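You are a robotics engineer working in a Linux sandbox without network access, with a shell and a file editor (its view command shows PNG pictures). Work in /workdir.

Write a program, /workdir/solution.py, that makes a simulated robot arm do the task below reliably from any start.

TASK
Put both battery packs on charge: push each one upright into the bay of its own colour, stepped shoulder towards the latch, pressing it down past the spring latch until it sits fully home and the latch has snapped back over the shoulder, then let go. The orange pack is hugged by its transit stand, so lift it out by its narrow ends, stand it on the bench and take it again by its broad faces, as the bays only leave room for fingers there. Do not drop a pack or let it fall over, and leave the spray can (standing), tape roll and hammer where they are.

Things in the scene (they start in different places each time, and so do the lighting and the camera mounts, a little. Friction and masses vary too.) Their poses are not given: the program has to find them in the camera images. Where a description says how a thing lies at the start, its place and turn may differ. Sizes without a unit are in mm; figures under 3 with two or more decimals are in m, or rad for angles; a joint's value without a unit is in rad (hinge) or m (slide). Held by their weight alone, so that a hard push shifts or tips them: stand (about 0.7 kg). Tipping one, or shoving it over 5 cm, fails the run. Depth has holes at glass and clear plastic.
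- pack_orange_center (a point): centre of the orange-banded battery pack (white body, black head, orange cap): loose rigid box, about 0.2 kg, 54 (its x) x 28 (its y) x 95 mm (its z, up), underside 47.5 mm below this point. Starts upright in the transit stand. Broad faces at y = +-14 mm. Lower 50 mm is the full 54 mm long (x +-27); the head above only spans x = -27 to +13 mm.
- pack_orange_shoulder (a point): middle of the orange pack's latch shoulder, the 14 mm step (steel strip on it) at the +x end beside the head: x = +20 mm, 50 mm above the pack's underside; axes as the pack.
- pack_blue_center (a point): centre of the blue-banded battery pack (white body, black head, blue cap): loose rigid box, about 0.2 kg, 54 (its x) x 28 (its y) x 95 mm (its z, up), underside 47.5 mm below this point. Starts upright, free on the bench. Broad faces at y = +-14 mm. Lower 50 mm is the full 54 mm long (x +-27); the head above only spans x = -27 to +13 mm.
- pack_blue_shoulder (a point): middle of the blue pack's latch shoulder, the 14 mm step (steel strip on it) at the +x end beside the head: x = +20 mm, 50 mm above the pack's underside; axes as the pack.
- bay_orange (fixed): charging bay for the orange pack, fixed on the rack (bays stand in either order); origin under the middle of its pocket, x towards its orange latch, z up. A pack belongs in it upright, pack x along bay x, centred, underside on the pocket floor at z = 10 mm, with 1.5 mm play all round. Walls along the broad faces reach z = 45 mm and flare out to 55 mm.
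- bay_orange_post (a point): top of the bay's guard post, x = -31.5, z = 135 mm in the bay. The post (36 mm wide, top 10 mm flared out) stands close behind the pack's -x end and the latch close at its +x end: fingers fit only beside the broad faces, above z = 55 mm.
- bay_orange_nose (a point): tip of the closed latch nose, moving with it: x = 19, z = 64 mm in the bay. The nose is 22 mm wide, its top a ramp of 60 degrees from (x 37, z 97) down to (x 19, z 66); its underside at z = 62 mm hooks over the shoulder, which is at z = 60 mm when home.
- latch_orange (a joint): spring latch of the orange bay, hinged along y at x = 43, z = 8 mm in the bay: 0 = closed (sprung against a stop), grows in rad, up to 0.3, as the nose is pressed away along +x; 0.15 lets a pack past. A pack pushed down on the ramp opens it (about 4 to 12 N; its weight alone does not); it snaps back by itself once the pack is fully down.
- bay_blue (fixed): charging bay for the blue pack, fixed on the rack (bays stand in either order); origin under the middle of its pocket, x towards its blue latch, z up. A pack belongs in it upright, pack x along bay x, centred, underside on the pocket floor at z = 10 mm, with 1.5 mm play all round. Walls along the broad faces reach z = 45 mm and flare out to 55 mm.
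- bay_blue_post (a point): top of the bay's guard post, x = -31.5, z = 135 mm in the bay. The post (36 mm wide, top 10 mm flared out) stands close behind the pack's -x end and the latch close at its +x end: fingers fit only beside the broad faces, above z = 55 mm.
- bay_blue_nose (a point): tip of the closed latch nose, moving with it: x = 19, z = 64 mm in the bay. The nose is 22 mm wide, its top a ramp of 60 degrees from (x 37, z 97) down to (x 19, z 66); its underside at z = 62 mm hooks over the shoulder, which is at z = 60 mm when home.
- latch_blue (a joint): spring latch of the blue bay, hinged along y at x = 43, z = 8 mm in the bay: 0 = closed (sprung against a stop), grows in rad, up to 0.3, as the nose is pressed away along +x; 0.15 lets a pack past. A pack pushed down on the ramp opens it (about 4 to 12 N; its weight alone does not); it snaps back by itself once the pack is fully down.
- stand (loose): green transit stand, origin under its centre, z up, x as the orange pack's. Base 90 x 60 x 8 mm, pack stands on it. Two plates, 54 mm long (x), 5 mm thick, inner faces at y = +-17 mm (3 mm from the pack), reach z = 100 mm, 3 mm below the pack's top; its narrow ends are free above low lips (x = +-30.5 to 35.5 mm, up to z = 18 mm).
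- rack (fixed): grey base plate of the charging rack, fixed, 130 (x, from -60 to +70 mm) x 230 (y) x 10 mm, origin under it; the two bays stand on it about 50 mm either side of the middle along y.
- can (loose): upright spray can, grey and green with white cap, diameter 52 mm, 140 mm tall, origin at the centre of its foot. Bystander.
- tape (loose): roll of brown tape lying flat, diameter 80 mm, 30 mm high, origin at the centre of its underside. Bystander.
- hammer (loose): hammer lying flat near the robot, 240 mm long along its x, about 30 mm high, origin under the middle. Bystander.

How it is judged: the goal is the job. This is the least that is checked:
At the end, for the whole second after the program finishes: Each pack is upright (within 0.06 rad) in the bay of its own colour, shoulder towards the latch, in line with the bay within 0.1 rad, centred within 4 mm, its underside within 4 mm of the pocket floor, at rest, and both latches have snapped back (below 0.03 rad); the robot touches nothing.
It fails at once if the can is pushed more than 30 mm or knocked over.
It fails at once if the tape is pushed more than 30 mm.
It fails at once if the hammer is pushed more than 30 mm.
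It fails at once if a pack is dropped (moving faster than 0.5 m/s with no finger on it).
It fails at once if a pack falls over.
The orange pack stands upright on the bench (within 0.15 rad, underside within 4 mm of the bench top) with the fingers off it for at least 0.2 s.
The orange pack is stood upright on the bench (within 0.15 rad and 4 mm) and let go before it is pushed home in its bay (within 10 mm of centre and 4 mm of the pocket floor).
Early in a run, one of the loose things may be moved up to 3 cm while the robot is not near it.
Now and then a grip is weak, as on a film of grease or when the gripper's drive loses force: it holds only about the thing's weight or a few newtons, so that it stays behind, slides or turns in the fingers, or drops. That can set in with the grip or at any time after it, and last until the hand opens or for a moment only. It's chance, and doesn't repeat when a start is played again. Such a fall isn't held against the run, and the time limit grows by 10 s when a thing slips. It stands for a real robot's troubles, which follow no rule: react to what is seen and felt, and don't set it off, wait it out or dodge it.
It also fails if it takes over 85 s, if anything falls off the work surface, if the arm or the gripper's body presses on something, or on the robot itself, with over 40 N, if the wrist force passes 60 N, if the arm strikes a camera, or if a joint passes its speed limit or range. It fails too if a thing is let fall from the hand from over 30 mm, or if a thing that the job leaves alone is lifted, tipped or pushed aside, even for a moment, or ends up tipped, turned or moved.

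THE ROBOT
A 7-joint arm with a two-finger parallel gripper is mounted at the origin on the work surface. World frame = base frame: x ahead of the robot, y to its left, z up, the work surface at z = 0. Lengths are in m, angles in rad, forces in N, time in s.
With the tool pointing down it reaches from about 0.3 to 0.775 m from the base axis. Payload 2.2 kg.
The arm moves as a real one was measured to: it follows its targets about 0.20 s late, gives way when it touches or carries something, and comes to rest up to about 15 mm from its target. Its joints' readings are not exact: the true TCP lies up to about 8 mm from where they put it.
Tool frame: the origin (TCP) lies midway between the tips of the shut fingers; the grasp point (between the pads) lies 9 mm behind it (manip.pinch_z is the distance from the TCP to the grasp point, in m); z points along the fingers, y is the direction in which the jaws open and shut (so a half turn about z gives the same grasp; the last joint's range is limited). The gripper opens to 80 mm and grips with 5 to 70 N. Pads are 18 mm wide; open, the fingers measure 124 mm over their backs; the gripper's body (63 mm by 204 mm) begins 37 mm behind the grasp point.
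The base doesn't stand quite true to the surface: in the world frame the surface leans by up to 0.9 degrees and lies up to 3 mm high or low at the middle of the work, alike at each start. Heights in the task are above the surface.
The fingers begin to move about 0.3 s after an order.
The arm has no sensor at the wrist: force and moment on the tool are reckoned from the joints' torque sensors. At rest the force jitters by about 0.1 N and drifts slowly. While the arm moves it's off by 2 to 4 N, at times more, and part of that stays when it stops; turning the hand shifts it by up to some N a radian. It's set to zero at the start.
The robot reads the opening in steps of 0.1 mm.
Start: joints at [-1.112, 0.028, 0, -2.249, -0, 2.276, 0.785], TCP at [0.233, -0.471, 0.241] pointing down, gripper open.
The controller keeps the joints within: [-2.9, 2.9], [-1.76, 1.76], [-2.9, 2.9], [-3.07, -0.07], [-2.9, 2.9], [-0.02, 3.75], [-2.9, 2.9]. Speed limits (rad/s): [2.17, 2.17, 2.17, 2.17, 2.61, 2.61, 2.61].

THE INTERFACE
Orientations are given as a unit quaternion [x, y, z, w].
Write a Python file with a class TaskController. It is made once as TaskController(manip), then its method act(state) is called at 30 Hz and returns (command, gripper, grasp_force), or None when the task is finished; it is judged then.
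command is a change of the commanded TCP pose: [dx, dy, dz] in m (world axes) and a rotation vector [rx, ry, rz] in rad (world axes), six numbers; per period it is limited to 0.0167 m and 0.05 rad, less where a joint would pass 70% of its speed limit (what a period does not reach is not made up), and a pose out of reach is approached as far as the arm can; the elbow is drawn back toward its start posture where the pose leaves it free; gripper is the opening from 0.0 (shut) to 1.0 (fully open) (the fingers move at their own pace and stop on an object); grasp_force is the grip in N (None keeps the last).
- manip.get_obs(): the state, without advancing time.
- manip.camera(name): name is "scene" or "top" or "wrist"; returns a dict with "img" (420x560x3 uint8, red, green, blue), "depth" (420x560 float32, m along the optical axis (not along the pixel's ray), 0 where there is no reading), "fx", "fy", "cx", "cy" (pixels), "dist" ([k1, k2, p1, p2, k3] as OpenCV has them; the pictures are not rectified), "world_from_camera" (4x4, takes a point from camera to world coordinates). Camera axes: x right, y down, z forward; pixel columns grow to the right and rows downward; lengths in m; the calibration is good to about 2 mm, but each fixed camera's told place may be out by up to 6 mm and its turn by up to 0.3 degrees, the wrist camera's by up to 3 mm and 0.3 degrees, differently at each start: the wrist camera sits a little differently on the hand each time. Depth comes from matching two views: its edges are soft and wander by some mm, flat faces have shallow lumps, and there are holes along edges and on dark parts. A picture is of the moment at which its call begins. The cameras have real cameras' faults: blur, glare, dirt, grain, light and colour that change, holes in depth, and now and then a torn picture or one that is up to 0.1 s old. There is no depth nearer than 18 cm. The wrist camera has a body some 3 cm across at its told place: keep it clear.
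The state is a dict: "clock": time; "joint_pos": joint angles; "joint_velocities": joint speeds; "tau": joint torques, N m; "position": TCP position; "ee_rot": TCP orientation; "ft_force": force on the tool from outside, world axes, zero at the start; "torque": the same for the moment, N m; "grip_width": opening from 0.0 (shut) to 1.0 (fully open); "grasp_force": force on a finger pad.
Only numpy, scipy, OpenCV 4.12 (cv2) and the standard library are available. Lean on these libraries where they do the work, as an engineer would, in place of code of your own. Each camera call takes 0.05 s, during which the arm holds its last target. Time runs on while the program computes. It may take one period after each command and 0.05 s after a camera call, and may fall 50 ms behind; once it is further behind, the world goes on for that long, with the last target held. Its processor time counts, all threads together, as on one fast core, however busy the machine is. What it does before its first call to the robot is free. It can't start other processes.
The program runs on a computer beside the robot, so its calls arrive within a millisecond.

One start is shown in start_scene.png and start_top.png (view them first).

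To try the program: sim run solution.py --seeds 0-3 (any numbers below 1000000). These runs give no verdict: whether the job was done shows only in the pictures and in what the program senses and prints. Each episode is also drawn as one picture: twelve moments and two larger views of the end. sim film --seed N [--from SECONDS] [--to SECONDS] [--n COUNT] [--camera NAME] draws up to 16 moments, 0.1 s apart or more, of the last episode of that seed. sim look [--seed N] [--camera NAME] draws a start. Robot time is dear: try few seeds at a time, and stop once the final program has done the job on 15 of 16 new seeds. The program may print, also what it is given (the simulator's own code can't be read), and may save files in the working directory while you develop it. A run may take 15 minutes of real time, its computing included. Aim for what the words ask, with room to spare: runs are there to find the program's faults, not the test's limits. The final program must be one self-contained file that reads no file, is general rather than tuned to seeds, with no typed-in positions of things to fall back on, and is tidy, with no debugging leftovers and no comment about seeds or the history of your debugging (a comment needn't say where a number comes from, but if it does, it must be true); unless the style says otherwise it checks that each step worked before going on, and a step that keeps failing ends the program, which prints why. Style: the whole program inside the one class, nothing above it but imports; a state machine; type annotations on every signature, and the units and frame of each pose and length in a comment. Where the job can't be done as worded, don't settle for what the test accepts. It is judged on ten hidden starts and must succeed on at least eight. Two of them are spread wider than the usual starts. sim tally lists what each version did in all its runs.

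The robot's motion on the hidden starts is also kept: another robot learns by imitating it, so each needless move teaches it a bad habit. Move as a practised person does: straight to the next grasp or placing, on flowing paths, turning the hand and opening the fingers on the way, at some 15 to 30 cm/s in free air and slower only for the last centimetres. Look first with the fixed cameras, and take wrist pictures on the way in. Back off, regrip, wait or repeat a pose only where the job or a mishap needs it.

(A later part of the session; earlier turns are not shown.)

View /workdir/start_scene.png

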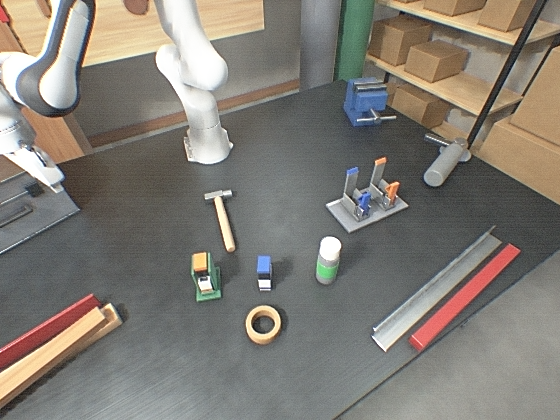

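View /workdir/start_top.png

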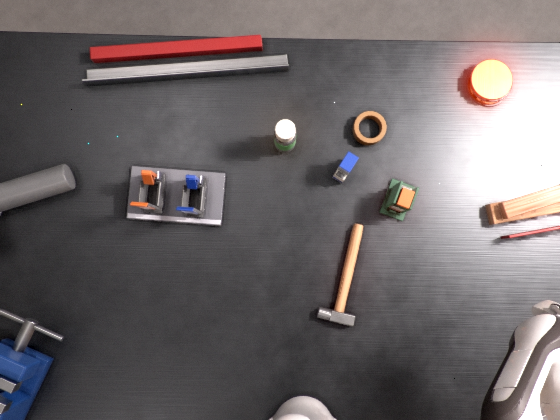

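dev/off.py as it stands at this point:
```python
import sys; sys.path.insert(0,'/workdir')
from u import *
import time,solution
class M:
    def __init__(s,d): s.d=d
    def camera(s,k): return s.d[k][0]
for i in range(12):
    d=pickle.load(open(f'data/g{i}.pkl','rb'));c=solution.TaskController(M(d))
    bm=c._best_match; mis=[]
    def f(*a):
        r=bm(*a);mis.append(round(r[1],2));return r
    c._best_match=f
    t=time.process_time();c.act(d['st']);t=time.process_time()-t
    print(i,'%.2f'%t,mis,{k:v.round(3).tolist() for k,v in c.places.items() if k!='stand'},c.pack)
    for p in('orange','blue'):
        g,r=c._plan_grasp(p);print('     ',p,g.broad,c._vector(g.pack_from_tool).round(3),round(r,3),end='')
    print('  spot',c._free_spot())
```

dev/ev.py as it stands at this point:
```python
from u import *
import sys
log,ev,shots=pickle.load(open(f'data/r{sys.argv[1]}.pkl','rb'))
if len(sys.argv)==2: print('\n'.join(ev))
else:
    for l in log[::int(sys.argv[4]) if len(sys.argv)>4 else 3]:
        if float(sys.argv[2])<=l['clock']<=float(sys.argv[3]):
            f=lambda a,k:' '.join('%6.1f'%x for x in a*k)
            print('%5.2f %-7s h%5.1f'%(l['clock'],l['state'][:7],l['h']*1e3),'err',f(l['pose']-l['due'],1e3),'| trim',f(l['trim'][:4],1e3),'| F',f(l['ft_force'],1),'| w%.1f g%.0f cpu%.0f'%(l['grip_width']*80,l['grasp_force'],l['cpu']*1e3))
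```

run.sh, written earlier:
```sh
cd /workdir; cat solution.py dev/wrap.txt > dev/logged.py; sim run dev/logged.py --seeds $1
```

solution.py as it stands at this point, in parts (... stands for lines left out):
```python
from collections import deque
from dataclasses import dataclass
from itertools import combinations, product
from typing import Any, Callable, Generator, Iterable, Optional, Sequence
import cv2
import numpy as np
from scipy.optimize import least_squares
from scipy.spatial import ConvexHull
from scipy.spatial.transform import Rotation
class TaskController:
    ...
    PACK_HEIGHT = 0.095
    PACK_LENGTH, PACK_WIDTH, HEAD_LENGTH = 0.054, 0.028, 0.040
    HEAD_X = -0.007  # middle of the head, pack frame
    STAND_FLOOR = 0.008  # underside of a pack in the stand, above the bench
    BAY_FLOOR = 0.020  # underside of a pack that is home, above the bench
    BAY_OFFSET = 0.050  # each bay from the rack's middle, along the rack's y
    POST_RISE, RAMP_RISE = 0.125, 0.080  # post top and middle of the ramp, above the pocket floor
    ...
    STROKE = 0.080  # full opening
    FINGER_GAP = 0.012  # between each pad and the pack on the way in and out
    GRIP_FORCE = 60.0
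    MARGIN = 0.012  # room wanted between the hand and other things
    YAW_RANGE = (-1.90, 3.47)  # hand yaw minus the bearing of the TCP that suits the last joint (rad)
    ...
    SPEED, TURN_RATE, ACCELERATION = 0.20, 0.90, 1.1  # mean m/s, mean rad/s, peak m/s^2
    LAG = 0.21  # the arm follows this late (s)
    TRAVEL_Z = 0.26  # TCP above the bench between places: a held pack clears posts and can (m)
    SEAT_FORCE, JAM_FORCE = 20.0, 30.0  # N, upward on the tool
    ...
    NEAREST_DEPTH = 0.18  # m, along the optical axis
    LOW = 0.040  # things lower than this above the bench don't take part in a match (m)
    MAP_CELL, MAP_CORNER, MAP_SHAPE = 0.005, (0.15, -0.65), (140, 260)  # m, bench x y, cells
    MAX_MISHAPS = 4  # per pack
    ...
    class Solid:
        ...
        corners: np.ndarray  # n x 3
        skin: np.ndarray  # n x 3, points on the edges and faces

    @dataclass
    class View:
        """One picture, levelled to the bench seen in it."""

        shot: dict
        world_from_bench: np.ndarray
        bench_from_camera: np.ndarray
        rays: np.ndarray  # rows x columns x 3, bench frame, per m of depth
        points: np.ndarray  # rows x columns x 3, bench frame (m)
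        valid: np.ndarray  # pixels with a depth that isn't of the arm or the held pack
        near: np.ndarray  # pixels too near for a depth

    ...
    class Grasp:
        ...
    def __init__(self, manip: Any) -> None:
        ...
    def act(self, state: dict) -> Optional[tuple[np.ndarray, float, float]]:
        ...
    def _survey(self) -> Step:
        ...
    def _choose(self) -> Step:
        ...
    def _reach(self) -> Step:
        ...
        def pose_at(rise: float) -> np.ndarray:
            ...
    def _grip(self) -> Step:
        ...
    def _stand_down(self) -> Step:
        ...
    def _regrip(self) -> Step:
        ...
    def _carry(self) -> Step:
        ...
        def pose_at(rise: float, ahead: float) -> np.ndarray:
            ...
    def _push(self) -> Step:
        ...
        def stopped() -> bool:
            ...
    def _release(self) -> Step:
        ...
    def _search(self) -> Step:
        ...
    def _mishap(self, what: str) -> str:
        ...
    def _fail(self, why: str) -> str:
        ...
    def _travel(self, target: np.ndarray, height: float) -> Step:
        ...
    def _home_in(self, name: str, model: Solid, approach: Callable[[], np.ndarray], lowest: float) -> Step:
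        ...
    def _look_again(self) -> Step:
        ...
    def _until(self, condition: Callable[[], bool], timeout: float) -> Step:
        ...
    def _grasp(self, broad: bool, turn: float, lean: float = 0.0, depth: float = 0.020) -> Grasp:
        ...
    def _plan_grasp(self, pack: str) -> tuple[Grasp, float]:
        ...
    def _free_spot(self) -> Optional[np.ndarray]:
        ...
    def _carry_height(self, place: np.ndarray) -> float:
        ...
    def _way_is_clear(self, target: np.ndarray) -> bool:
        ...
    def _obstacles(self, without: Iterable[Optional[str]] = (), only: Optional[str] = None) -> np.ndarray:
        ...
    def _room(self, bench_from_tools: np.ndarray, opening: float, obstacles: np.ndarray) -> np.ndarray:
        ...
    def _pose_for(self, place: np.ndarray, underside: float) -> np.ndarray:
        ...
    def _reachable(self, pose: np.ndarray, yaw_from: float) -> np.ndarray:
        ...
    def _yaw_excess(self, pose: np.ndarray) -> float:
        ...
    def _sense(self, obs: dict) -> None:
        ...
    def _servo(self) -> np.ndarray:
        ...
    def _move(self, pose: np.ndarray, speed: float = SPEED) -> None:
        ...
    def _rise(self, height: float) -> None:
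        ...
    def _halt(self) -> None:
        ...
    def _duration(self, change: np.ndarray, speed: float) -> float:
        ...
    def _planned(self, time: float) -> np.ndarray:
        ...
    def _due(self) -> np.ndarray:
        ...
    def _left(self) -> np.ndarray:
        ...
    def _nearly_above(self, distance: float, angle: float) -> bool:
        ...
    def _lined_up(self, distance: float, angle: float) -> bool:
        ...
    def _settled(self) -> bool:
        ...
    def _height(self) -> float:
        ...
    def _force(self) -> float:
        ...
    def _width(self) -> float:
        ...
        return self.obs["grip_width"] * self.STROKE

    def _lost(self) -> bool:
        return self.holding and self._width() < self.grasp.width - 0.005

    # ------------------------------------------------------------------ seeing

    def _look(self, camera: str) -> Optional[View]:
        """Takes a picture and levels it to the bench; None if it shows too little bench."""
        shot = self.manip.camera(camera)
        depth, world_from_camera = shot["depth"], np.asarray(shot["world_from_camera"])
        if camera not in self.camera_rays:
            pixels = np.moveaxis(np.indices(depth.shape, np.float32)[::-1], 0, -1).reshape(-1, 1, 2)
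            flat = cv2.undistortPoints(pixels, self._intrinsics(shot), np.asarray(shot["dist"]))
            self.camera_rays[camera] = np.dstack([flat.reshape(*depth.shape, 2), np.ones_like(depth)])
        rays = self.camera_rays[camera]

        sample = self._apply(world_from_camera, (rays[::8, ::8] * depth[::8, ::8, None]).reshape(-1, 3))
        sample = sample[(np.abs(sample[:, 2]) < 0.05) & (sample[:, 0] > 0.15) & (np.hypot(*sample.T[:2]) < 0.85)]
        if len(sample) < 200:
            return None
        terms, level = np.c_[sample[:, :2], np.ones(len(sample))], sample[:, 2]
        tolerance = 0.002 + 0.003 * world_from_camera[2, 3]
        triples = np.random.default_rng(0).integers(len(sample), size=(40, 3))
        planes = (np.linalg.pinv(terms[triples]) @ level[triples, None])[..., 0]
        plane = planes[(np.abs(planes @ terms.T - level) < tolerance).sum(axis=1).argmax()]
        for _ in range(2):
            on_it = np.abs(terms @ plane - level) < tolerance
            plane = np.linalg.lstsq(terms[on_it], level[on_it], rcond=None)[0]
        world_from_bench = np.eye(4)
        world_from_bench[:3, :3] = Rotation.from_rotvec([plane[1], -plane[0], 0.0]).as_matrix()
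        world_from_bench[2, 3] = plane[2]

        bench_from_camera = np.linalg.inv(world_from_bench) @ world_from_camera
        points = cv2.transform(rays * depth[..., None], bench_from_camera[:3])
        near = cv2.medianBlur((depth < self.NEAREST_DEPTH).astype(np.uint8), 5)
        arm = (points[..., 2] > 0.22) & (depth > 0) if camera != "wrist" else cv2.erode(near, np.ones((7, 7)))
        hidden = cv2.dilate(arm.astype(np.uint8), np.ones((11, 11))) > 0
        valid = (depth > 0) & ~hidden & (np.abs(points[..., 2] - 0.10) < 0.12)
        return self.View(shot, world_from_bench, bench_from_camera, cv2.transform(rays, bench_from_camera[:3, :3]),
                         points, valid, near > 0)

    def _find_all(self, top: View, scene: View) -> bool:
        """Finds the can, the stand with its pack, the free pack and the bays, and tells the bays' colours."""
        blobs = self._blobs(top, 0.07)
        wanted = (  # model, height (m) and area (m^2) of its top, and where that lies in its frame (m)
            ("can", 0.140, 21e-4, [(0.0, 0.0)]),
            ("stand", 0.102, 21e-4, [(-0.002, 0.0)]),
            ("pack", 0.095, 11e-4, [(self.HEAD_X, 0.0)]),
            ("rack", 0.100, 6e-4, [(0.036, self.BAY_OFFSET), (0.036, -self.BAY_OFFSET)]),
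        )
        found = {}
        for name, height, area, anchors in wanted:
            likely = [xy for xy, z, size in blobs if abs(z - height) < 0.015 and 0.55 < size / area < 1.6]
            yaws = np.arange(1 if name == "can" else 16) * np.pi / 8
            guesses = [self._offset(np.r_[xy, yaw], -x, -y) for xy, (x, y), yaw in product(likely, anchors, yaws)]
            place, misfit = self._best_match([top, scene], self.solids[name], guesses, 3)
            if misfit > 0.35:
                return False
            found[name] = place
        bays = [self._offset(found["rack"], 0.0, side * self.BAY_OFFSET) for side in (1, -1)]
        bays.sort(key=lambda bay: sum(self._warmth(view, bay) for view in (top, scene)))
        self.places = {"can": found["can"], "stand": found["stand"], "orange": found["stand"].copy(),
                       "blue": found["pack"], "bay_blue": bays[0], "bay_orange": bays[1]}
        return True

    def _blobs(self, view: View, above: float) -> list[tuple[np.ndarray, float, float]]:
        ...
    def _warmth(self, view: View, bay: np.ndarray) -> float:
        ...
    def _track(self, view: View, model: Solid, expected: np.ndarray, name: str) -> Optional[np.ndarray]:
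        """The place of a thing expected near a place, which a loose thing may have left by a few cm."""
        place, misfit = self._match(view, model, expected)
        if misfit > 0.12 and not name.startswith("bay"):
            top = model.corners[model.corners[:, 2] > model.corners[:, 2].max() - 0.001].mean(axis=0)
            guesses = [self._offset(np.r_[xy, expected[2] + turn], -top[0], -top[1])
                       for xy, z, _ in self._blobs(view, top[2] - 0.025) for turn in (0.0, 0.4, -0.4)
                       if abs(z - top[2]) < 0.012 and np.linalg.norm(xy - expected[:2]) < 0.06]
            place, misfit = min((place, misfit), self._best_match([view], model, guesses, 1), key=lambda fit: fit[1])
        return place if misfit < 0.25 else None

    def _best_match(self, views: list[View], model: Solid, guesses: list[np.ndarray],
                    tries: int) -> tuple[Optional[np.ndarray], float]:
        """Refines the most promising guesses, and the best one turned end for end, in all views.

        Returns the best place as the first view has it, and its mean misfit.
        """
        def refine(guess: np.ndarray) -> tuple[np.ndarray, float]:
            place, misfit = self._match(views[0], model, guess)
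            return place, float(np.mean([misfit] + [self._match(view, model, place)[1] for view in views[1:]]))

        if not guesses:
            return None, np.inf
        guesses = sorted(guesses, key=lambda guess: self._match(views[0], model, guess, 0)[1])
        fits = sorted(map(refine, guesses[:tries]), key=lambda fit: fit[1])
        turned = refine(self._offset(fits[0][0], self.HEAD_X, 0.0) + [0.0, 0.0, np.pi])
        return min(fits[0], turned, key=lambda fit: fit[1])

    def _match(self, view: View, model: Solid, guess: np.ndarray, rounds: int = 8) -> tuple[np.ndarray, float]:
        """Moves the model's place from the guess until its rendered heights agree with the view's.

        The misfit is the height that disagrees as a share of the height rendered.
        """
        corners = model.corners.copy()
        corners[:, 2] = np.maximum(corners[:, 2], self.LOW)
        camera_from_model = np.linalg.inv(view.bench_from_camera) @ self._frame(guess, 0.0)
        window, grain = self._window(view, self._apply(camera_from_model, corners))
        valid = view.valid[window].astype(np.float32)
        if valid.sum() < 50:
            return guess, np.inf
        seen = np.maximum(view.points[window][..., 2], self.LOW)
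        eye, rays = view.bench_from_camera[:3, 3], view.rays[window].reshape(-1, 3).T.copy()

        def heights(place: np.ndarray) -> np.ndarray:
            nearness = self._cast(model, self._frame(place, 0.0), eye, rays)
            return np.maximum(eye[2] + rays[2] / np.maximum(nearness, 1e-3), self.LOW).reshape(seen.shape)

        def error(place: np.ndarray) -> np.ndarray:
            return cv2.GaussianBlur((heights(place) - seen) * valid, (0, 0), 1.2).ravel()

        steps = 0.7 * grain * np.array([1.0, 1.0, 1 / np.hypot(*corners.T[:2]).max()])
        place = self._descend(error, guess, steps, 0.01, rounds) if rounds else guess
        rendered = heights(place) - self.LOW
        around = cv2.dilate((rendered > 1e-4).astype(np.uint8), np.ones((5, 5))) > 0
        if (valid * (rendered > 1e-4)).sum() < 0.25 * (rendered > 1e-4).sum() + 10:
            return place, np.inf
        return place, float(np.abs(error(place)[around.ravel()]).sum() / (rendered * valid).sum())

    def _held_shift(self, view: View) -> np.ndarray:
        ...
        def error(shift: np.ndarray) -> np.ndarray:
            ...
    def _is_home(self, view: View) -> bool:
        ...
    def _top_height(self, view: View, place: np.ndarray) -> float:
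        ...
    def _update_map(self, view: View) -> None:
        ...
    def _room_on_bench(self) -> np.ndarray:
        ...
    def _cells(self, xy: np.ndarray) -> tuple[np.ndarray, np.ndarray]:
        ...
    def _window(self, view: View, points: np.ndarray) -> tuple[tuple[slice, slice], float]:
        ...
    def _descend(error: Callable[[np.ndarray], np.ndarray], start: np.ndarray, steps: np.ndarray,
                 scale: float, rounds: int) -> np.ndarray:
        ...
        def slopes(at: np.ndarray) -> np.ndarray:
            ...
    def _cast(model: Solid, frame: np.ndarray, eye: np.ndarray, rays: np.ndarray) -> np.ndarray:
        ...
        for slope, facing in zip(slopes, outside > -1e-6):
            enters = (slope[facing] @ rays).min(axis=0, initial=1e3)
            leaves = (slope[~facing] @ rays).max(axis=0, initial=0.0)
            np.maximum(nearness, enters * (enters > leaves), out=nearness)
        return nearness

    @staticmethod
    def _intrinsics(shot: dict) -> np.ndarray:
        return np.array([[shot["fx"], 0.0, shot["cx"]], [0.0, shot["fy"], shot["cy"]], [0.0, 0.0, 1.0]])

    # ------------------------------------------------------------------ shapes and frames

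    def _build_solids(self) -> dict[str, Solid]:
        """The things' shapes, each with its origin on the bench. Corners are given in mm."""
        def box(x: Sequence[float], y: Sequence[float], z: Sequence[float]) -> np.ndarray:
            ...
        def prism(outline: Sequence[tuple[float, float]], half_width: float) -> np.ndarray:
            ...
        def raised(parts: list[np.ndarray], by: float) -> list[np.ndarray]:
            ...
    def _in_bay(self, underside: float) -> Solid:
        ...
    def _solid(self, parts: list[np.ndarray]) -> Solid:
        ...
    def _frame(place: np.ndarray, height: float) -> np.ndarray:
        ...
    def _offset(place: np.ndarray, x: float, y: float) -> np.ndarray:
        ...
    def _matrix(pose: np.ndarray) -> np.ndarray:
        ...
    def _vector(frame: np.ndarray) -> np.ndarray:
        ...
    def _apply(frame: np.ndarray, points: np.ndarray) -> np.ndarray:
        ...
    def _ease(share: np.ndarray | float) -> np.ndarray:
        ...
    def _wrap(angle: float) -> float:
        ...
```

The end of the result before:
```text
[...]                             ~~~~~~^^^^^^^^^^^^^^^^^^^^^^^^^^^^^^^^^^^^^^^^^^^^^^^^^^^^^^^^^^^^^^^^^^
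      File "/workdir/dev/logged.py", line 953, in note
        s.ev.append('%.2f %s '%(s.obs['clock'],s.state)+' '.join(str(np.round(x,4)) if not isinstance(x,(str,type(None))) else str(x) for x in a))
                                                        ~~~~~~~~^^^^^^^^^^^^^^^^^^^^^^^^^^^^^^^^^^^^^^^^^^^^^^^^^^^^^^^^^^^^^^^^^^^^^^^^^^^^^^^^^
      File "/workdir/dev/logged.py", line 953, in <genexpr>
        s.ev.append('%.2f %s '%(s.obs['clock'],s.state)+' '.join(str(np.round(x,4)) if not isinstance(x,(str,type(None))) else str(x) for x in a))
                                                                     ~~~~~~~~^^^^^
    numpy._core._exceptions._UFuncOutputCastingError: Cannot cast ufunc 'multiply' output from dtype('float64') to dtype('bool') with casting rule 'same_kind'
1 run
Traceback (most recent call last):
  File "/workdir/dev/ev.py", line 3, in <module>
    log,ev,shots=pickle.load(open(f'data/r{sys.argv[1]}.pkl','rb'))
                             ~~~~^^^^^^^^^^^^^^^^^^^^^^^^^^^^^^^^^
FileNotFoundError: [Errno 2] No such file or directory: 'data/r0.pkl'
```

```bash
cd /workdir; python3 - <<'E'
s=open('solution.py').read()
a=s.index('    def _best_match'); b=s.index('    def _match(')
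s=s[:a]+'''    def _best_match(self, views: list[View], model: Solid, tops: list[np.ndarray],
                    anchors: Sequence[tuple[float, float]]) -> tuple[Optional[np.ndarray], float]:
        """The best place, as the first view has it, for a model turned any way, and its mean misfit in the views.

        One of the anchors (x, y in the model's frame, m) lies at one of the tops (bench x, y, m).
        """
        def turned_about(xy: np.ndarray, anchor: tuple[float, float]) -> list[np.ndarray]:
            return [self._offset(np.r_[xy, yaw], -anchor[0], -anchor[1]) for yaw in np.arange(-8, 8) * np.pi / 8]

        def rough(view: TaskController.View, guesses: list[np.ndarray]) -> np.ndarray:
            return np.array([self._match(view, model, guess, 0)[1] for guess in guesses])

        def refine(guess: np.ndarray) -> tuple[list[np.ndarray], float]:
            fits = [self._match(views[0], model, guess)]
            fits += [self._match(view, model, fits[0][0]) for view in views[1:]]
            return [fit[0] for fit in fits], float(np.mean([fit[1] for fit in fits]))

        guesses = [guess for xy, anchor in product(tops, anchors) for guess in turned_about(xy, anchor)]
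        if not guesses:
            return None, np.inf
        fits = [refine(guesses[i]) for i in np.argsort(rough(views[0], guesses))[:len(anchors)]]
        if len(anchors) == 1:  # nearly symmetric: now that each view has it centred, try the other turns again
            sweeps = [turned_about(self._offset(place, *anchors[0])[:2], anchors[0]) for place in fits[0][0]]
            order = np.argsort(sum(map(rough, views, sweeps)))
            fits += [refine(sweeps[0][i]) for i in (order[0], (order[0] + 8) % 16)]
        places, misfit = min(fits, key=lambda fit: fit[1])
        return places[0], misfit

'''+s[b:]
s=s.replace('''            yaws = np.arange(1 if name == "can" else 16) * np.pi / 8
            guesses = [self._offset(np.r_[xy, yaw], -x, -y) for xy, (x, y), yaw in product(likely, anchors, yaws)]
            place, misfit = self._best_match([top, scene], self.solids[name], guesses, 3)
''','''            place, misfit = self._best_match([top, scene], self.solids[name], likely, anchors)
''')
a=s.index('            top = model.corners[model'); b=s.index('        return place if misfit < 0.25')
s=s[:a]+'''            top = model.corners[:, 2].max()
            tops = [xy for xy, z, _ in self._blobs(view, top - 0.025)
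                    if abs(z - top) < 0.012 and np.linalg.norm(xy - expected[:2]) < 0.06]
            if tops:
                nearest = min(tops, key=lambda xy: np.linalg.norm(xy - expected[:2]))
                place, misfit = self._match(view, model, self._offset(np.r_[nearest, expected[2]], 0.004, 0.0))
            if misfit > 0.12 and view.shot["depth"].max() < 1.0:
                place, misfit = self._best_match([view], model, tops, [(-0.004, 0.0)])
'''+s[b:]
s=s.replace('''if misfit > 0.12 and view.shot["depth"].max() < 1.0:''','''if misfit > 0.12 and view.camera == "wrist":''')
s=s.replace("        shot: dict\n","        camera: str\n        shot: dict\n").replace("self.View(shot, world_from_bench, bench_from_camera, cv2.transform(rays, bench_from_camera[:3, :3]),\n                         points,","self.View(camera, shot, world_from_bench, bench_from_camera,\n                         cv2.transform(rays, bench_from_camera[:3, :3]), points,")
open('solution.py','w').write(s)
E
sed -i 's/s.pack,s.grasp.broad,/s.pack,str(s.grasp.broad),/' dev/wrap.txt
export OMP_NUM_THREADS=1 OPENBLAS_NUM_THREADS=1; python3 dev/off.py | grep can; bash dev/run.sh 0; python3 dev/ev.py 0
```

```text
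0 1.11 [0.08, 0.13, 0.14, 0.19] {'can': [0.668, 0.003, -3.179], 'orange': [0.509, -0.336, 0.304], 'blue': [0.59, -0.12, 1.058], 'bay_blue': [0.608, 0.22, -0.295], 'bay_orange': [0.579, 0.124, -0.295]} orange
1 1.31 [0.13, 0.09, 0.12, 0.18] {'can': [0.718, -0.012, -3.141], 'orange': [0.595, -0.229, -0.28], 'blue': [0.64, -0.011, -1.141], 'bay_blue': [0.551, 0.326, 0.066], 'bay_orange': [0.558, 0.226, 0.066]} orange
2 1.25 [0.11, 0.1, 0.1, 0.22] {'can': [0.672, -0.026, -2.537], 'orange': [0.572, -0.324, -0.394], 'blue': [0.571, -0.138, -2.9], 'bay_blue': [0.534, 0.313, 0.309], 'bay_orange': [0.564, 0.218, 0.309]} orange
3 1.34 [0.09, 0.09, 0.08, 0.18] {'can': [0.71, 0.03, -2.641], 'orange': [0.528, -0.32, 0.681], 'blue': [0.442, -0.141, 0.4], 'bay_blue': [0.508, 0.267, -0.257], 'bay_orange': [0.483, 0.17, -0.257]} orange
4 1.46 [0.1, 0.1, 0.09, 0.17] {'can': [0.702, 0.01, -3.142], 'orange': [0.496, -0.291, 0.558], 'blue': [0.492, -0.122, 2.56], 'bay_blue': [0.531, 0.264, -0.239], 'bay_orange': [0.508, 0.167, -0.239]} orange
5 1.35 [0.1, 0.08, 0.1, 0.18] {'can': [0.648, 0.002, -3.169], 'orange': [0.506, -0.239, -0.279], 'blue': [0.501, -0.076, -0.04], 'bay_blue': [0.541, 0.266, 0.105], 'bay_orange': [0.53, 0.365, 0.105]} orange
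6 1.35 [0.1, 0.12, 0.15, 0.19] {'can': [0.73, -0.026, -2.353], 'orange': [0.533, -0.33, -0.189], 'blue': [0.508, -0.032, -1.096], 'bay_blue': [0.508, 0.157, -0.152], 'bay_orange': [0.523, 0.256, -0.152]} orange
7 1.19 [0.12, 0.09, 0.1, 0.17] {'can': [0.691, 0.006, -2.674], 'orange': [0.546, -0.32, 0.597], 'blue': [0.554, -0.051, -1.178], 'bay_blue': [0.579, 0.304, -0.13], 'bay_orange': [0.566, 0.205, -0.13]} orange
8 1.22 [0.09, 0.1, 0.09, 0.17] {'can': [0.686, -0.027, -1.88], 'orange': [0.573, -0.293, -0.306], 'blue': [0.584, -0.111, 0.548], 'bay_blue': [0.541, 0.195, 0.237], 'bay_orange': [0.518, 0.292, 0.237]} orange
9 1.33 [0.09, 0.11, 0.11, 0.2] {'can': [0.656, 0.023, -3.324], 'orange': [0.471, -0.357, 0.187], 'blue': [0.543, -0.109, 2.714], 'bay_blue': [0.459, 0.168, -0.215], 'bay_orange': [0.48, 0.266, -0.215]} orange
10 1.26 [0.09, 0.09, 0.1, 0.22] {'can': [0.701, 0.006, -2.334], 'orange': [0.554, -0.277, -0.435], 'blue': [0.597, -0.189, -1.85], 'bay_blue': [0.59, 0.269, -0.187], 'bay_orange': [0.572, 0.17, -0.187]} orange
11 1.38 [0.11, 0.11, 0.12, 0.2] {'can': [0.734, 0.017, -2.356], 'orange': [0.61, -0.255, -0.29], 'blue': [0.484, 0.046, 2.577], 'bay_blue': [0.62, 0.186, 0.125], 'bay_orange': [0.607, 0.285, 0.125]} orange
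seed 0: stopped at 29.42 s: the program stopped with an error, or used up its computing time (29.42 s, 0.2 s of it while the program computed)
  peaks (forces smoothed over 0.04 s; joint_speed as a share of its limit): {'wrist_N': 19.79, 'joint_speed': 0.7}
  printed:
    Traceback (most recent call last):
      File "/workdir/dev/logged.py", line 977, in act
        pickle.dump((s.log,s.ev,s.shots),open(f'/workdir/data/r{i}.pkl','wb')); print('log',i); return None
        ~~~~~~~~~~~^^^^^^^^^^^^^^^^^^^^^^^^^^^^^^^^^^^^^^^^^^^^^^^^^^^^^^^^^^^
    OSError: [Errno 27] File too large
    Both packs are home and latched.
seed 0 drawn, picture: /workdir/pics/film_15_0.png
1 run
Traceback (most recent call last):
  File "/workdir/dev/ev.py", line 3, in <module>
    log,ev,shots=pickle.load(open(f'data/r{sys.argv[1]}.pkl','rb'))
                 ~~~~~~~~~~~^^^^^^^^^^^^^^^^^^^^^^^^^^^^^^^^^^^^^^^
_pickle.UnpicklingError: pickle data was truncated
```

View /workdir/pics/film_15_0.png

```bash
cd /workdir; ls -la data/r0.pkl; rm data/r0.pkl; python3 - <<'E'
s=open('dev/wrap.txt').read()
s=s.replace("pickle.dump((s.log,s.ev,s.shots),open(f'/workdir/data/r{i}.pkl','wb')); print","pickle.dump((s.log,s.ev,[]),open(f'/workdir/data/r{i}.pkl','wb'))\n            for k,x in enumerate(s.shots): pickle.dump(x,open(f'/workdir/data/s{i}_{k}.pkl','wb'))\n            print")
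open('dev/wrap.txt','w').write(s)
E
df -h /workdir | tail -1; bash dev/run.sh 1; python3 dev/ev.py 0; python3 dev/ev.py 0 0 40 4
```

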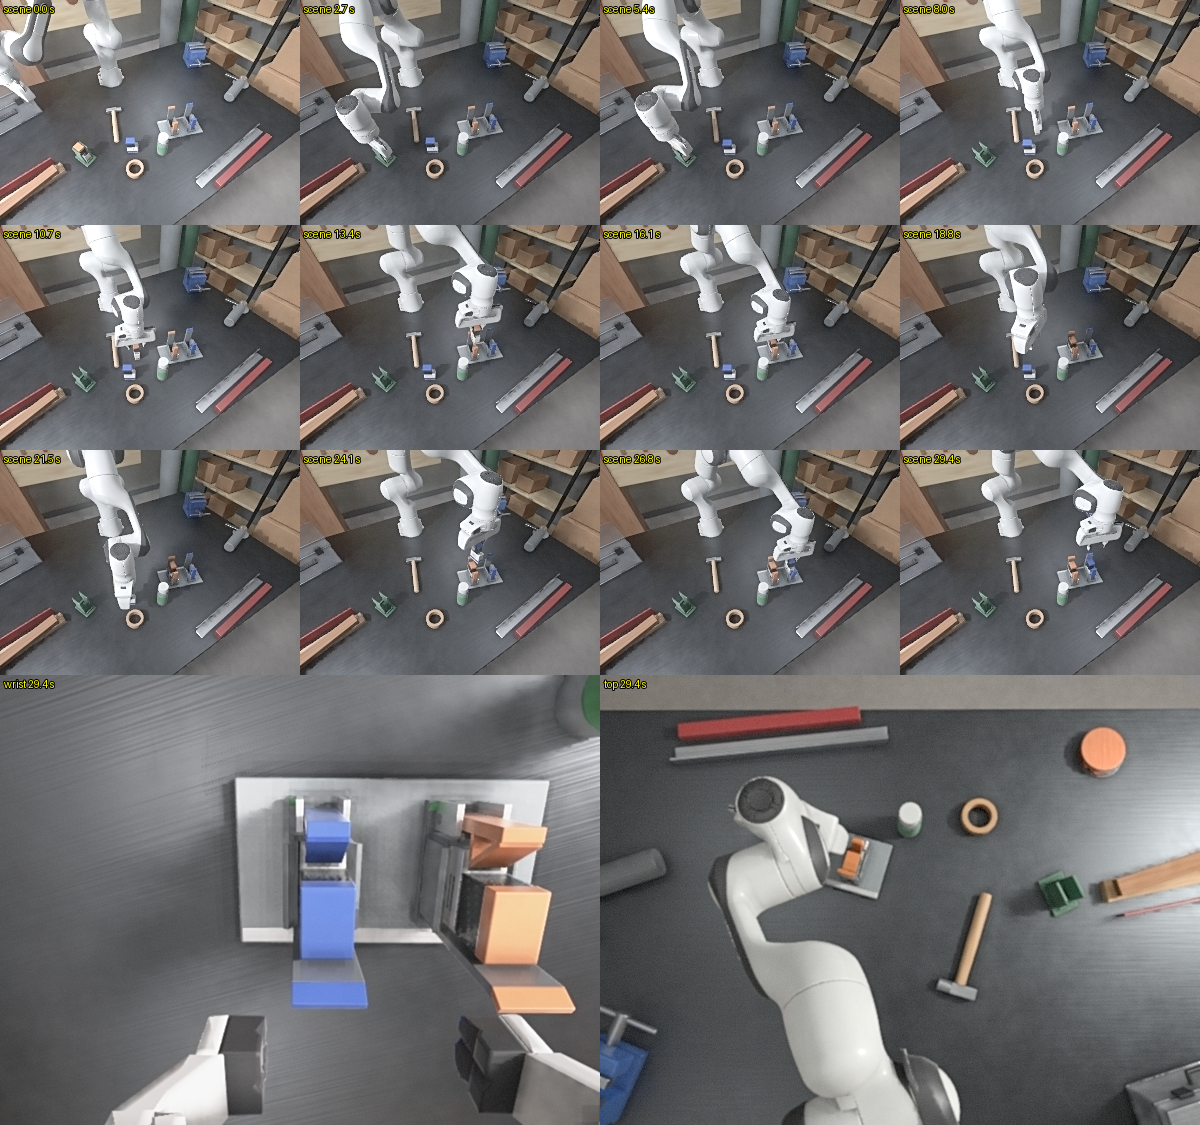

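```text
-rw-r--r-- 1 agent agent 67108864 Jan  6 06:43 data/r0.pkl
/dev/vda        252G  2.1G   80G   3% /
seed 1: ran (13.81 s, 0.23 s of it while the program computed)
  peaks (forces smoothed over 0.04 s; joint_speed as a share of its limit): {'wrist_N': 6.54, 'joint_speed': 0.51}
  printed:
    12.5 s, orange pack: it slipped out of the fingers.
    Stopped: search.
    log 0
seed 1 drawn, picture: /workdir/pics/film_16_1.png
1 run
0.00 choose -> orange False [ 0.075  -1.5708  0.    ]
0.36 reach -> orange False [ 0.075  -1.5708  0.    ]
1.79 reach #2 track orange [ 0.5846 -0.3378 -0.4442] 0.032 lvl 0.0091 h 0.2436
1.88 reach #3 track orange [ 0.5854 -0.338  -0.4238] 0.0216 lvl 0.0091 h 0.2349
1.96 reach #4 track orange [ 0.5854 -0.338  -0.4238] 0.0244 lvl 0.0091 h 0.2342
2.04 reach #5 track orange [ 0.5858 -0.3383 -0.4227] 0.0211 lvl 0.009 h 0.233
2.12 reach #6 track orange [ 0.586  -0.3386 -0.4105] 0.0366 lvl 0.0089 h 0.2315
2.21 reach #7 track orange [ 0.5863 -0.3387 -0.4248] 0.0257 lvl 0.0088 h 0.2281
2.29 reach #8 track orange [ 0.5863 -0.3388 -0.4277] 0.0338 lvl 0.0087 h 0.2211
2.38 reach #9 track orange [ 0.5863 -0.3388 -0.4277] 0.0311 lvl 0.0086 h 0.2099
2.46 reach #10 track orange [ 0.5865 -0.3387 -0.4191] 0.0263 lvl 0.0086 h 0.1953
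4.14 grip -> orange False [ 0.075  -1.5708  0.    ]
4.92 grip #11 track can [ 0.673  -0.0266 -2.9391] 0.1694 lvl -0.0002 h 0.0839
4.96 grip #11 track blue [ 0.596  -0.1492 -3.1276] 0.2169 lvl -0.0 h 0.084
5.42 stand_down spot [0.505  0.04   0.3057]
5.42 stand_down -> orange False [ 0.075  -1.5708  0.    ]
9.54 regrip -> orange True [0.075 0.    0.   ]
11.31 grip -> orange True [0.075 0.    0.   ]
11.94 carry -> orange True [0.075 0.    0.   ]
12.47 search -> orange True [0.075 0.    0.   ]
12.51 failed -> orange True [0.075 0.    0.   ]
 0.00 choose  h240.3 err    0.0    0.0    0.0    0.0    0.0    0.0 | trim    0.0    0.0    0.0    0.0 | F    0.0    0.0    0.0 | w80.0 g0 cpu1385
 0.46 reach   h240.3 err   -0.0    0.0   -0.0   -0.0    0.0   -0.0 | trim    0.0    0.0   -0.0    0.0 | F   -0.1   -0.0   -0.0 | w80.0 g0 cpu0
 0.59 reach   h240.3 err   -0.0   -0.0   -0.1    1.0    0.0    0.0 | trim   -0.0   -0.0    0.0   -0.1 | F   -0.3   -0.3   -0.1 | w80.0 g0 cpu1
 0.72 reach   h240.3 err   -2.6   -0.9   -1.8    6.0    0.0    0.2 | trim    0.5    0.2    0.4   -1.5 | F   -1.9   -0.9   -0.9 | w76.6 g0 cpu0
 0.86 reach   h240.4 err   -4.1   -0.5   -2.6    9.7    0.1    0.5 | trim    1.7    0.5    1.2   -4.3 | F   -2.4   -0.1   -0.2 | w65.9 g0 cpu0
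 0.99 reach   h241.6 err   -2.7    1.7   -1.4   12.8   -2.5    1.6 | trim    2.9    0.2    1.9   -8.2 | F   -1.7    1.6    0.7 | w64.2 g0 cpu0
 1.12 reach   h243.9 err   -0.4    3.6    0.9   14.2   -8.0    5.1 | trim    3.2   -0.8    1.9  -12.8 | F    0.2    0.1   -0.2 | w64.0 g0 cpu2
 1.26 reach   h245.1 err    0.1    4.4    2.1   13.0   -7.9    9.7 | trim    3.2   -2.2    1.3  -17.4 | F   -1.1    0.6    0.8 | w64.0 g0 cpu0
 1.39 reach   h244.9 err   -1.1    4.3    1.9   10.0   -1.1   12.7 | trim    3.4   -3.7    0.6  -21.1 | F   -2.1   -0.6    2.1 | w64.0 g0 cpu0
 1.52 reach   h244.4 err   -2.3    3.5    1.4    7.5    5.4   11.8 | trim    4.0   -5.0    0.1  -23.8 | F   -2.1   -0.7    0.6 | w64.0 g0 cpu1
 1.66 reach   h244.0 err   -2.8    2.7    1.0    6.1    8.3    7.6 | trim    4.9   -5.9   -0.3  -26.1 | F   -2.8   -0.2   -0.4 | w64.0 g0 cpu0
 1.79 reach   h235.3 err   -2.5    2.2    0.6    4.8    9.3    3.5 | trim    5.8   -6.7   -0.6  -27.8 | F   -4.8    0.1   -0.4 | w64.0 g0 cpu126
 2.12 reach   h231.6 err  -10.0   -3.4    3.2   21.4   10.7   -4.0 | trim   10.5   -6.4   -1.2  -41.2 | F   -5.0   -1.2    0.3 | w64.0 g0 cpu64
 2.46 reach   h195.4 err    1.3    5.4   19.3  -29.1    6.6  -24.0 | trim   14.6   -6.9  -13.8  -30.7 | F   -4.3    1.4    0.5 | w64.0 g0 cpu50
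 2.64 reach   h156.4 err    6.0    5.0   14.2  -24.4    1.9  -20.1 | trim   12.3   -9.7  -20.0  -18.3 | F   -4.2    1.8    1.5 | w64.0 g0 cpu0
 2.77 reach   h119.0 err    6.1   -1.9   -4.4  -28.6   -3.1   -6.9 | trim   10.1  -10.0  -19.6   -9.5 | F   -4.7    0.5   -0.4 | w64.0 g0 cpu0
 2.91 reach   h 89.8 err    2.3   -4.9  -25.3  -27.4   -2.0  -10.9 | trim    8.9   -8.6  -13.5    0.1 | F   -5.4    0.2   -2.1 | w64.0 g0 cpu0
 3.04 reach   h 88.5 err    3.3   -5.5  -26.4  -16.1   -2.2   -6.8 | trim    8.1   -6.8   -4.2    6.9 | F   -5.1    0.8   -0.9 | w64.0 g0 cpu0
 3.17 reach   h101.2 err    8.2   -6.3  -13.6   -7.3   -5.9   12.0 | trim    6.0   -4.8    2.1   10.3 | F   -4.5    0.9   -0.5 | w64.0 g0 cpu2
 3.31 reach   h112.7 err   10.8   -6.0   -2.0   -1.9   -9.2   21.6 | trim    2.6   -2.7    4.0   11.5 | F   -4.2    0.5    0.1 | w64.0 g0 cpu1
 3.44 reach   h116.3 err    8.7   -4.9    1.5    1.2  -11.4   17.0 | trim   -0.6   -1.0    3.7   11.5 | F   -4.4    0.6    0.7 | w64.0 g0 cpu2
 3.58 reach   h113.9 err    4.7   -3.9   -1.0    2.8  -12.4    8.7 | trim   -2.7    0.5    3.7   10.7 | F   -2.9    1.6    0.3 | w64.0 g0 cpu2
 3.71 reach   h111.3 err    1.9   -2.9   -3.6    2.5   -9.9    2.2 | trim   -3.6    1.5    4.6    9.8 | F   -3.0    1.3   -0.8 | w64.0 g0 cpu0
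 3.84 reach   h111.4 err    1.3   -2.1   -3.5    1.7   -6.7    1.3 | trim   -4.1    2.3    5.9    9.1 | F   -3.3    1.8   -1.2 | w64.0 g0 cpu0
 3.98 reach   h110.9 err    0.4   -1.0   -0.7    1.3   -4.5   -0.8 | trim   -4.4    2.8    6.6    8.7 | F   -3.4    1.4   -0.4 | w64.0 g0 cpu0
 4.11 reach   h106.2 err   -3.5    1.6    6.5    1.0   -3.4  -11.3 | trim   -3.8    2.7    5.4    8.3 | F   -3.3    2.3   -1.1 | w64.0 g0 cpu0
 4.24 grip    h 97.1 err   -5.6    3.1   10.0    0.9   -2.2  -14.7 | trim   -2.1    1.8    2.3    8.0 | F   -3.9    1.3   -0.8 | w64.0 g0 cpu0
 4.38 grip    h 87.1 err   -5.5    3.0    4.0    0.6   -0.9  -12.2 | trim   -0.2    0.7   -0.0    7.8 | F   -5.3    1.6   -1.1 | w64.0 g0 cpu2
 4.51 grip    h 81.2 err   -5.3    2.6   -1.9    0.3   -0.0   -9.4 | trim    1.6   -0.2    0.0    7.6 | F   -5.1    0.1   -1.6 | w64.0 g0 cpu0
 4.64 grip    h 80.8 err   -4.6    2.2   -2.3    0.1    0.2   -6.3 | trim    3.2   -1.0    0.8    7.6 | F   -5.4    0.3   -1.2 | w64.0 g0 cpu0
 4.78 grip    h 82.5 err   -2.8    1.4   -0.5   -0.0    0.1   -2.0 | trim    4.4   -1.6    1.2    7.6 | F   -5.5    1.0   -1.1 | w64.0 g0 cpu2
 4.96 grip    h 84.0 err   -1.2    0.8    1.0   -0.0   -0.2    1.7 | trim    5.1   -2.0    1.0    7.6 | F   -5.3    0.3   -0.9 | w64.0 g0 cpu64
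 5.09 grip    h 84.1 err   -1.0    0.7    1.1    0.0   -0.3    2.0 | trim    5.4   -2.2    0.6    7.6 | F   -5.2    0.4   -0.8 | w64.0 g0 cpu2
 5.22 grip    h 84.1 err   -1.1    0.6    1.0   -0.0   -0.3    1.8 | trim    5.8   -2.4    0.2    7.6 | F   -5.1    0.6   -0.6 | w56.3 g0 cpu0
 5.36 grip    h 83.9 err   -0.9    0.4    0.8   -0.1   -0.3    1.9 | trim    6.1   -2.6   -0.1    7.6 | F   -5.2    0.7   -0.4 | w43.4 g0 cpu0
 5.49 stand_d h 83.8 err   -0.6    0.2    0.8   -0.1   -0.3    2.2 | trim    6.4   -2.7   -0.3    7.7 | F   -5.8    0.8    0.4 | w39.4 g60 cpu4
 5.62 stand_d h 83.9 err   -0.5    0.2    0.8   -0.1   -0.3    2.5 | trim    6.5   -2.7   -0.6    7.7 | F   -5.5    0.5   -1.6 | w39.4 g60 cpu4
 5.76 stand_d h 85.1 err    0.6   -0.4   -5.5    0.1   -0.2    3.6 | trim    6.5   -2.7    0.1    7.7 | F   -6.4    0.8   -2.7 | w39.4 g60 cpu4
 5.89 stand_d h 94.7 err    2.7   -2.0  -16.9   -0.1   -0.4    1.3 | trim    5.9   -2.3    4.5    7.7 | F   -6.1    0.7   -5.0 | w39.4 g60 cpu4
 6.03 stand_d h123.0 err    6.6   -4.6  -16.9   -0.6   -1.8    5.7 | trim    4.2   -1.1   10.5    7.8 | F   -4.3   -0.5   -3.8 | w39.4 g60 cpu0
 6.16 stand_d h163.0 err    7.9   -4.9   -5.9    0.6   -3.4    9.5 | trim    1.6    0.6   14.0    7.8 | F   -4.6   -0.1   -2.8 | w39.4 g60 cpu0
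 6.29 stand_d h198.7 err    7.7   -5.9    6.0   -0.2   -4.6   10.7 | trim   -1.0    2.4   13.4    7.7 | F   -5.5    0.1   -1.2 | w39.4 g60 cpu1
 6.42 stand_d h215.2 err    7.5   -6.5   10.4   -2.9   -4.3    9.1 | trim   -3.5    4.6   10.2    8.3 | F   -4.3   -0.6   -0.1 | w39.4 g60 cpu2
 6.56 stand_d h212.0 err    5.1   -2.9    6.1   -4.0    1.6  -13.2 | trim   -5.6    6.1    7.4    9.5 | F   -1.7    0.6   -1.8 | w39.4 g60 cpu0
 6.69 stand_d h204.1 err    5.1    0.4   -2.5   -4.4    8.4  -24.1 | trim   -7.2    6.3    7.2   11.0 | F   -2.8   -0.6   -1.2 | w39.4 g60 cpu0
 6.83 stand_d h201.2 err    6.0    1.9   -6.2   -4.5   12.3  -21.2 | trim   -9.1    5.8    8.9   12.5 | F   -2.0    0.5   -2.8 | w39.4 g60 cpu2
 6.96 stand_d h204.6 err    5.3    2.4   -3.5   -4.2   12.3  -14.7 | trim  -11.0    5.0   10.6   14.0 | F   -0.4   -0.2   -1.2 | w39.4 g60 cpu0
 7.09 stand_d h209.9 err    2.9    3.0    0.9   -2.9    8.8   -8.7 | trim  -12.3    4.1   10.8   15.1 | F   -1.7   -1.3   -1.9 | w39.4 g60 cpu0
 7.22 stand_d h213.0 err   -0.5    3.6    3.1   -0.9    3.5   -5.3 | trim  -12.5    3.0   10.0   15.7 | F   -1.6   -1.5   -1.7 | w39.4 g60 cpu0
 7.36 stand_d h213.2 err   -3.5    3.5    2.5    1.1   -1.5   -4.2 | trim  -11.7    1.8    9.0   15.6 | F   -2.1   -1.1   -0.7 | w39.4 g60 cpu0
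 7.54 stand_d h207.8 err   -5.6    1.6    0.6   -0.5   -3.5   -3.1 | trim   -9.4    0.6    8.4   15.1 | F   -2.1    2.0   -1.7 | w39.4 g60 cpu2
 7.67 stand_d h206.8 err   -5.1   -2.6    1.0   -3.7   -4.2    0.3 | trim   -7.6    1.1    8.2   16.6 | F    0.7   -0.8   -0.7 | w39.4 g60 cpu0
 7.81 stand_d h198.6 err   -5.5   -0.9    5.1    2.1   -4.6    6.9 | trim   -6.0    1.8    7.3   16.8 | F    1.0    0.7    1.0 | w39.4 g60 cpu0
 7.94 stand_d h180.1 err   -8.3    2.4   10.8    8.7    0.8   12.2 | trim   -3.5    1.4    4.3   14.6 | F    0.6    0.1    0.7 | w39.4 g60 cpu0
 8.07 stand_d h151.9 err   -9.7    3.9   11.5   17.5    7.0   11.9 | trim   -0.4    0.2    0.4    9.9 | F   -0.4    2.5    0.8 | w39.4 g60 cpu1
 8.21 stand_d h119.7 err   -8.9   -0.3    6.6   16.0    7.8    6.2 | trim    2.7   -0.4    0.4    4.1 | F    0.8    1.7   -1.2 | w39.4 g60 cpu0
 8.34 stand_d h 94.3 err   -8.9   -3.6    0.2    9.7   10.7   -2.8 | trim    5.7    0.5    0.4    0.1 | F   -0.1   -0.8   -2.2 | w39.4 g60 cpu0
 8.47 stand_d h 82.8 err   -5.6   -2.5   -4.5    6.1   10.5   -4.5 | trim    8.0    1.6    0.4   -2.3 | F   -1.2    0.3   -1.7 | w39.4 g60 cpu2
 8.61 stand_d h 79.8 err   -1.3    0.3   -3.6    4.8    6.2   -0.2 | trim    9.0    1.8    0.4   -4.1 | F   -1.4    0.7   -0.9 | w39.4 g60 cpu2
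 8.74 stand_d h 77.7 err    0.5    1.9   -1.0    3.8    2.4    2.3 | trim    9.0    1.4    0.4   -5.5 | F   -1.2    0.6   -0.6 | w39.4 g60 cpu0
 8.88 stand_d h 76.2 err    1.3    1.2    2.5    2.3   -0.7    5.2 | trim    8.7    0.8    0.4   -6.4 | F   -2.3    1.4    4.3 | w39.4 g60 cpu1
 9.01 stand_d h 76.2 err    1.8    0.7    6.6    2.2   -3.3    6.3 | trim    8.1    0.6    0.4   -7.1 | F   -2.9    1.8    6.2 | w39.4 g60 cpu1
 9.14 stand_d h 76.2 err    0.2    0.1    0.1    0.8   -1.4    0.1 | trim    8.1    0.6    0.4   -7.2 | F   -3.1    1.2    5.1 | w39.4 g60 cpu0
 9.28 stand_d h 76.4 err    0.6   -0.0    0.2    1.4   -3.2    0.2 | trim    7.9    0.5    0.4   -7.7 | F   -2.0    1.3    1.1 | w39.4 g60 cpu1
 9.41 stand_d h 76.4 err    0.8   -0.2    0.3    1.7   -4.8    0.2 | trim    7.7    0.6    0.3   -8.2 | F   -1.8    1.2    1.2 | w42.7 g0 cpu0
 9.54 regrip  h 76.4 err    1.0   -0.8    0.3    1.3   -6.2    0.2 | trim    7.3    0.8    0.2   -8.7 | F   -1.6    1.2    1.3 | w55.1 g0 cpu12
 9.68 regrip  h 76.3 err    1.0   -1.0    0.2    1.3   -7.2   -0.2 | trim    7.0    1.1    0.1   -9.1 | F   -1.4    1.3    1.5 | w68.2 g0 cpu1
 9.81 regrip  h 76.3 err    0.9   -0.5    0.2   -0.8   -7.6   -0.3 | trim    6.7    1.4    0.1   -9.4 | F   -1.9    1.0    1.8 | w78.7 g0 cpu0
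 9.94 regrip  h 76.3 err    0.7   -0.3    0.2   -8.9   -8.4   -0.3 | trim    6.4    1.5   -0.0   -7.4 | F   -2.2    0.7    0.8 | w79.9 g0 cpu0
10.07 regrip  h 76.4 err    0.4    0.0    0.3  -13.6   -9.6   -0.3 | trim    6.2    1.5   -0.1   -3.4 | F   -0.3    0.4    0.8 | w80.0 g0 cpu0
10.21 regrip  h 76.6 err   -0.0    1.1    0.6  -15.9   -7.9    1.4 | trim    6.2    1.3   -0.3    1.7 | F    1.8    0.3    0.3 | w80.0 g0 cpu0
10.34 regrip  h 76.6 err   -0.0    1.1    0.7  -18.7   -5.0    5.3 | trim    6.2    0.9   -0.5    7.5 | F    1.6    1.0    0.5 | w80.0 g0 cpu0
10.47 regrip  h 76.2 err    0.5    0.6    0.5  -22.1   -2.8   10.9 | trim    6.1    0.6   -0.7   14.5 | F    2.8    3.1    1.1 | w80.0 g0 cpu0
10.61 regrip  h 75.5 err    0.6    0.7   -0.1  -24.2    0.4   14.0 | trim    5.9    0.4   -0.7   22.4 | F    3.7    3.6   -0.7 | w80.0 g0 cpu2
10.74 regrip  h 75.2 err    0.7    1.0   -0.3  -20.6    0.2   11.5 | trim    5.7    0.1   -0.7   29.8 | F    3.4    3.7    0.3 | w80.0 g0 cpu2
10.88 regrip  h 75.2 err    0.7    1.2   -0.1  -15.1   -1.3    7.2 | trim    5.4   -0.3   -0.6   35.5 | F    4.2    5.6    0.6 | w80.0 g0 cpu0
11.01 regrip  h 75.2 err    0.6    1.0    0.0  -10.2   -1.9    3.9 | trim    5.2   -0.7   -0.6   39.5 | F    3.4    6.4   -0.1 | w80.0 g0 cpu0
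11.14 regrip  h 75.1 err    0.5    0.5    0.0   -6.0   -1.9    1.8 | trim    5.0   -0.9   -0.6   42.0 | F    2.8    7.1   -1.3 | w80.0 g0 cpu0
11.28 regrip  h 75.0 err    0.4    0.0   -0.1   -1.9   -1.3    0.7 | trim    4.9   -0.9   -0.6   43.2 | F    1.9    6.5   -0.6 | w73.8 g0 cpu0
11.41 grip    h 74.9 err    0.3   -0.1   -0.1    2.6   -0.7    0.9 | trim    4.8   -0.9   -0.6   42.9 | F    2.4    7.2   -0.1 | w61.1 g0 cpu0
11.54 grip    h 74.9 err    0.3   -0.1   -0.0   15.1   -0.4    0.8 | trim    4.7   -0.9   -0.5   39.7 | F    2.5    6.9   -0.1 | w52.7 g0 cpu0
11.68 grip    h 74.9 err    0.3   -0.3   -0.1   20.7   -0.1    0.2 | trim    4.6   -0.8   -0.5   33.2 | F    2.6    6.8   -0.2 | w50.9 g0 cpu2
11.81 grip    h 74.5 err    0.2   -1.1   -0.4   20.7    1.2   -2.4 | trim    4.5   -0.6   -0.4   26.3 | F    2.4    6.9   -0.6 | w39.7 g0 cpu0
11.94 carry   h 74.3 err    0.3   -1.5   -0.7   21.4    2.4   -5.5 | trim    4.4   -0.1   -0.2   19.2 | F    2.3    6.7    0.3 | w27.5 g60 cpu6
12.07 carry   h 74.3 err    0.7   -1.2   -0.7   17.3    2.3   -5.7 | trim    4.2    0.3    0.0   12.8 | F    2.2    6.1    1.0 | w27.5 g60 cpu3
12.21 carry   h 74.6 err    1.2   -0.4   -2.2    8.0    2.1   -2.1 | trim    3.9    0.6    0.4    8.8 | F    2.7    6.1   -1.7 | w27.7 g9 cpu5
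12.34 carry   h 81.4 err    2.6    0.0  -11.0    1.3    6.1    3.2 | trim    3.3    0.6    2.9    7.7 | F    2.6    6.4   -2.7 | w27.7 g9 cpu3
12.47 search  h104.5 err    6.2   -1.1  -15.5   -1.7    8.6    3.0 | trim    1.7    0.8    7.8    7.9 | F    2.0    7.8   -0.9 | w19.1 g0 cpu1
```

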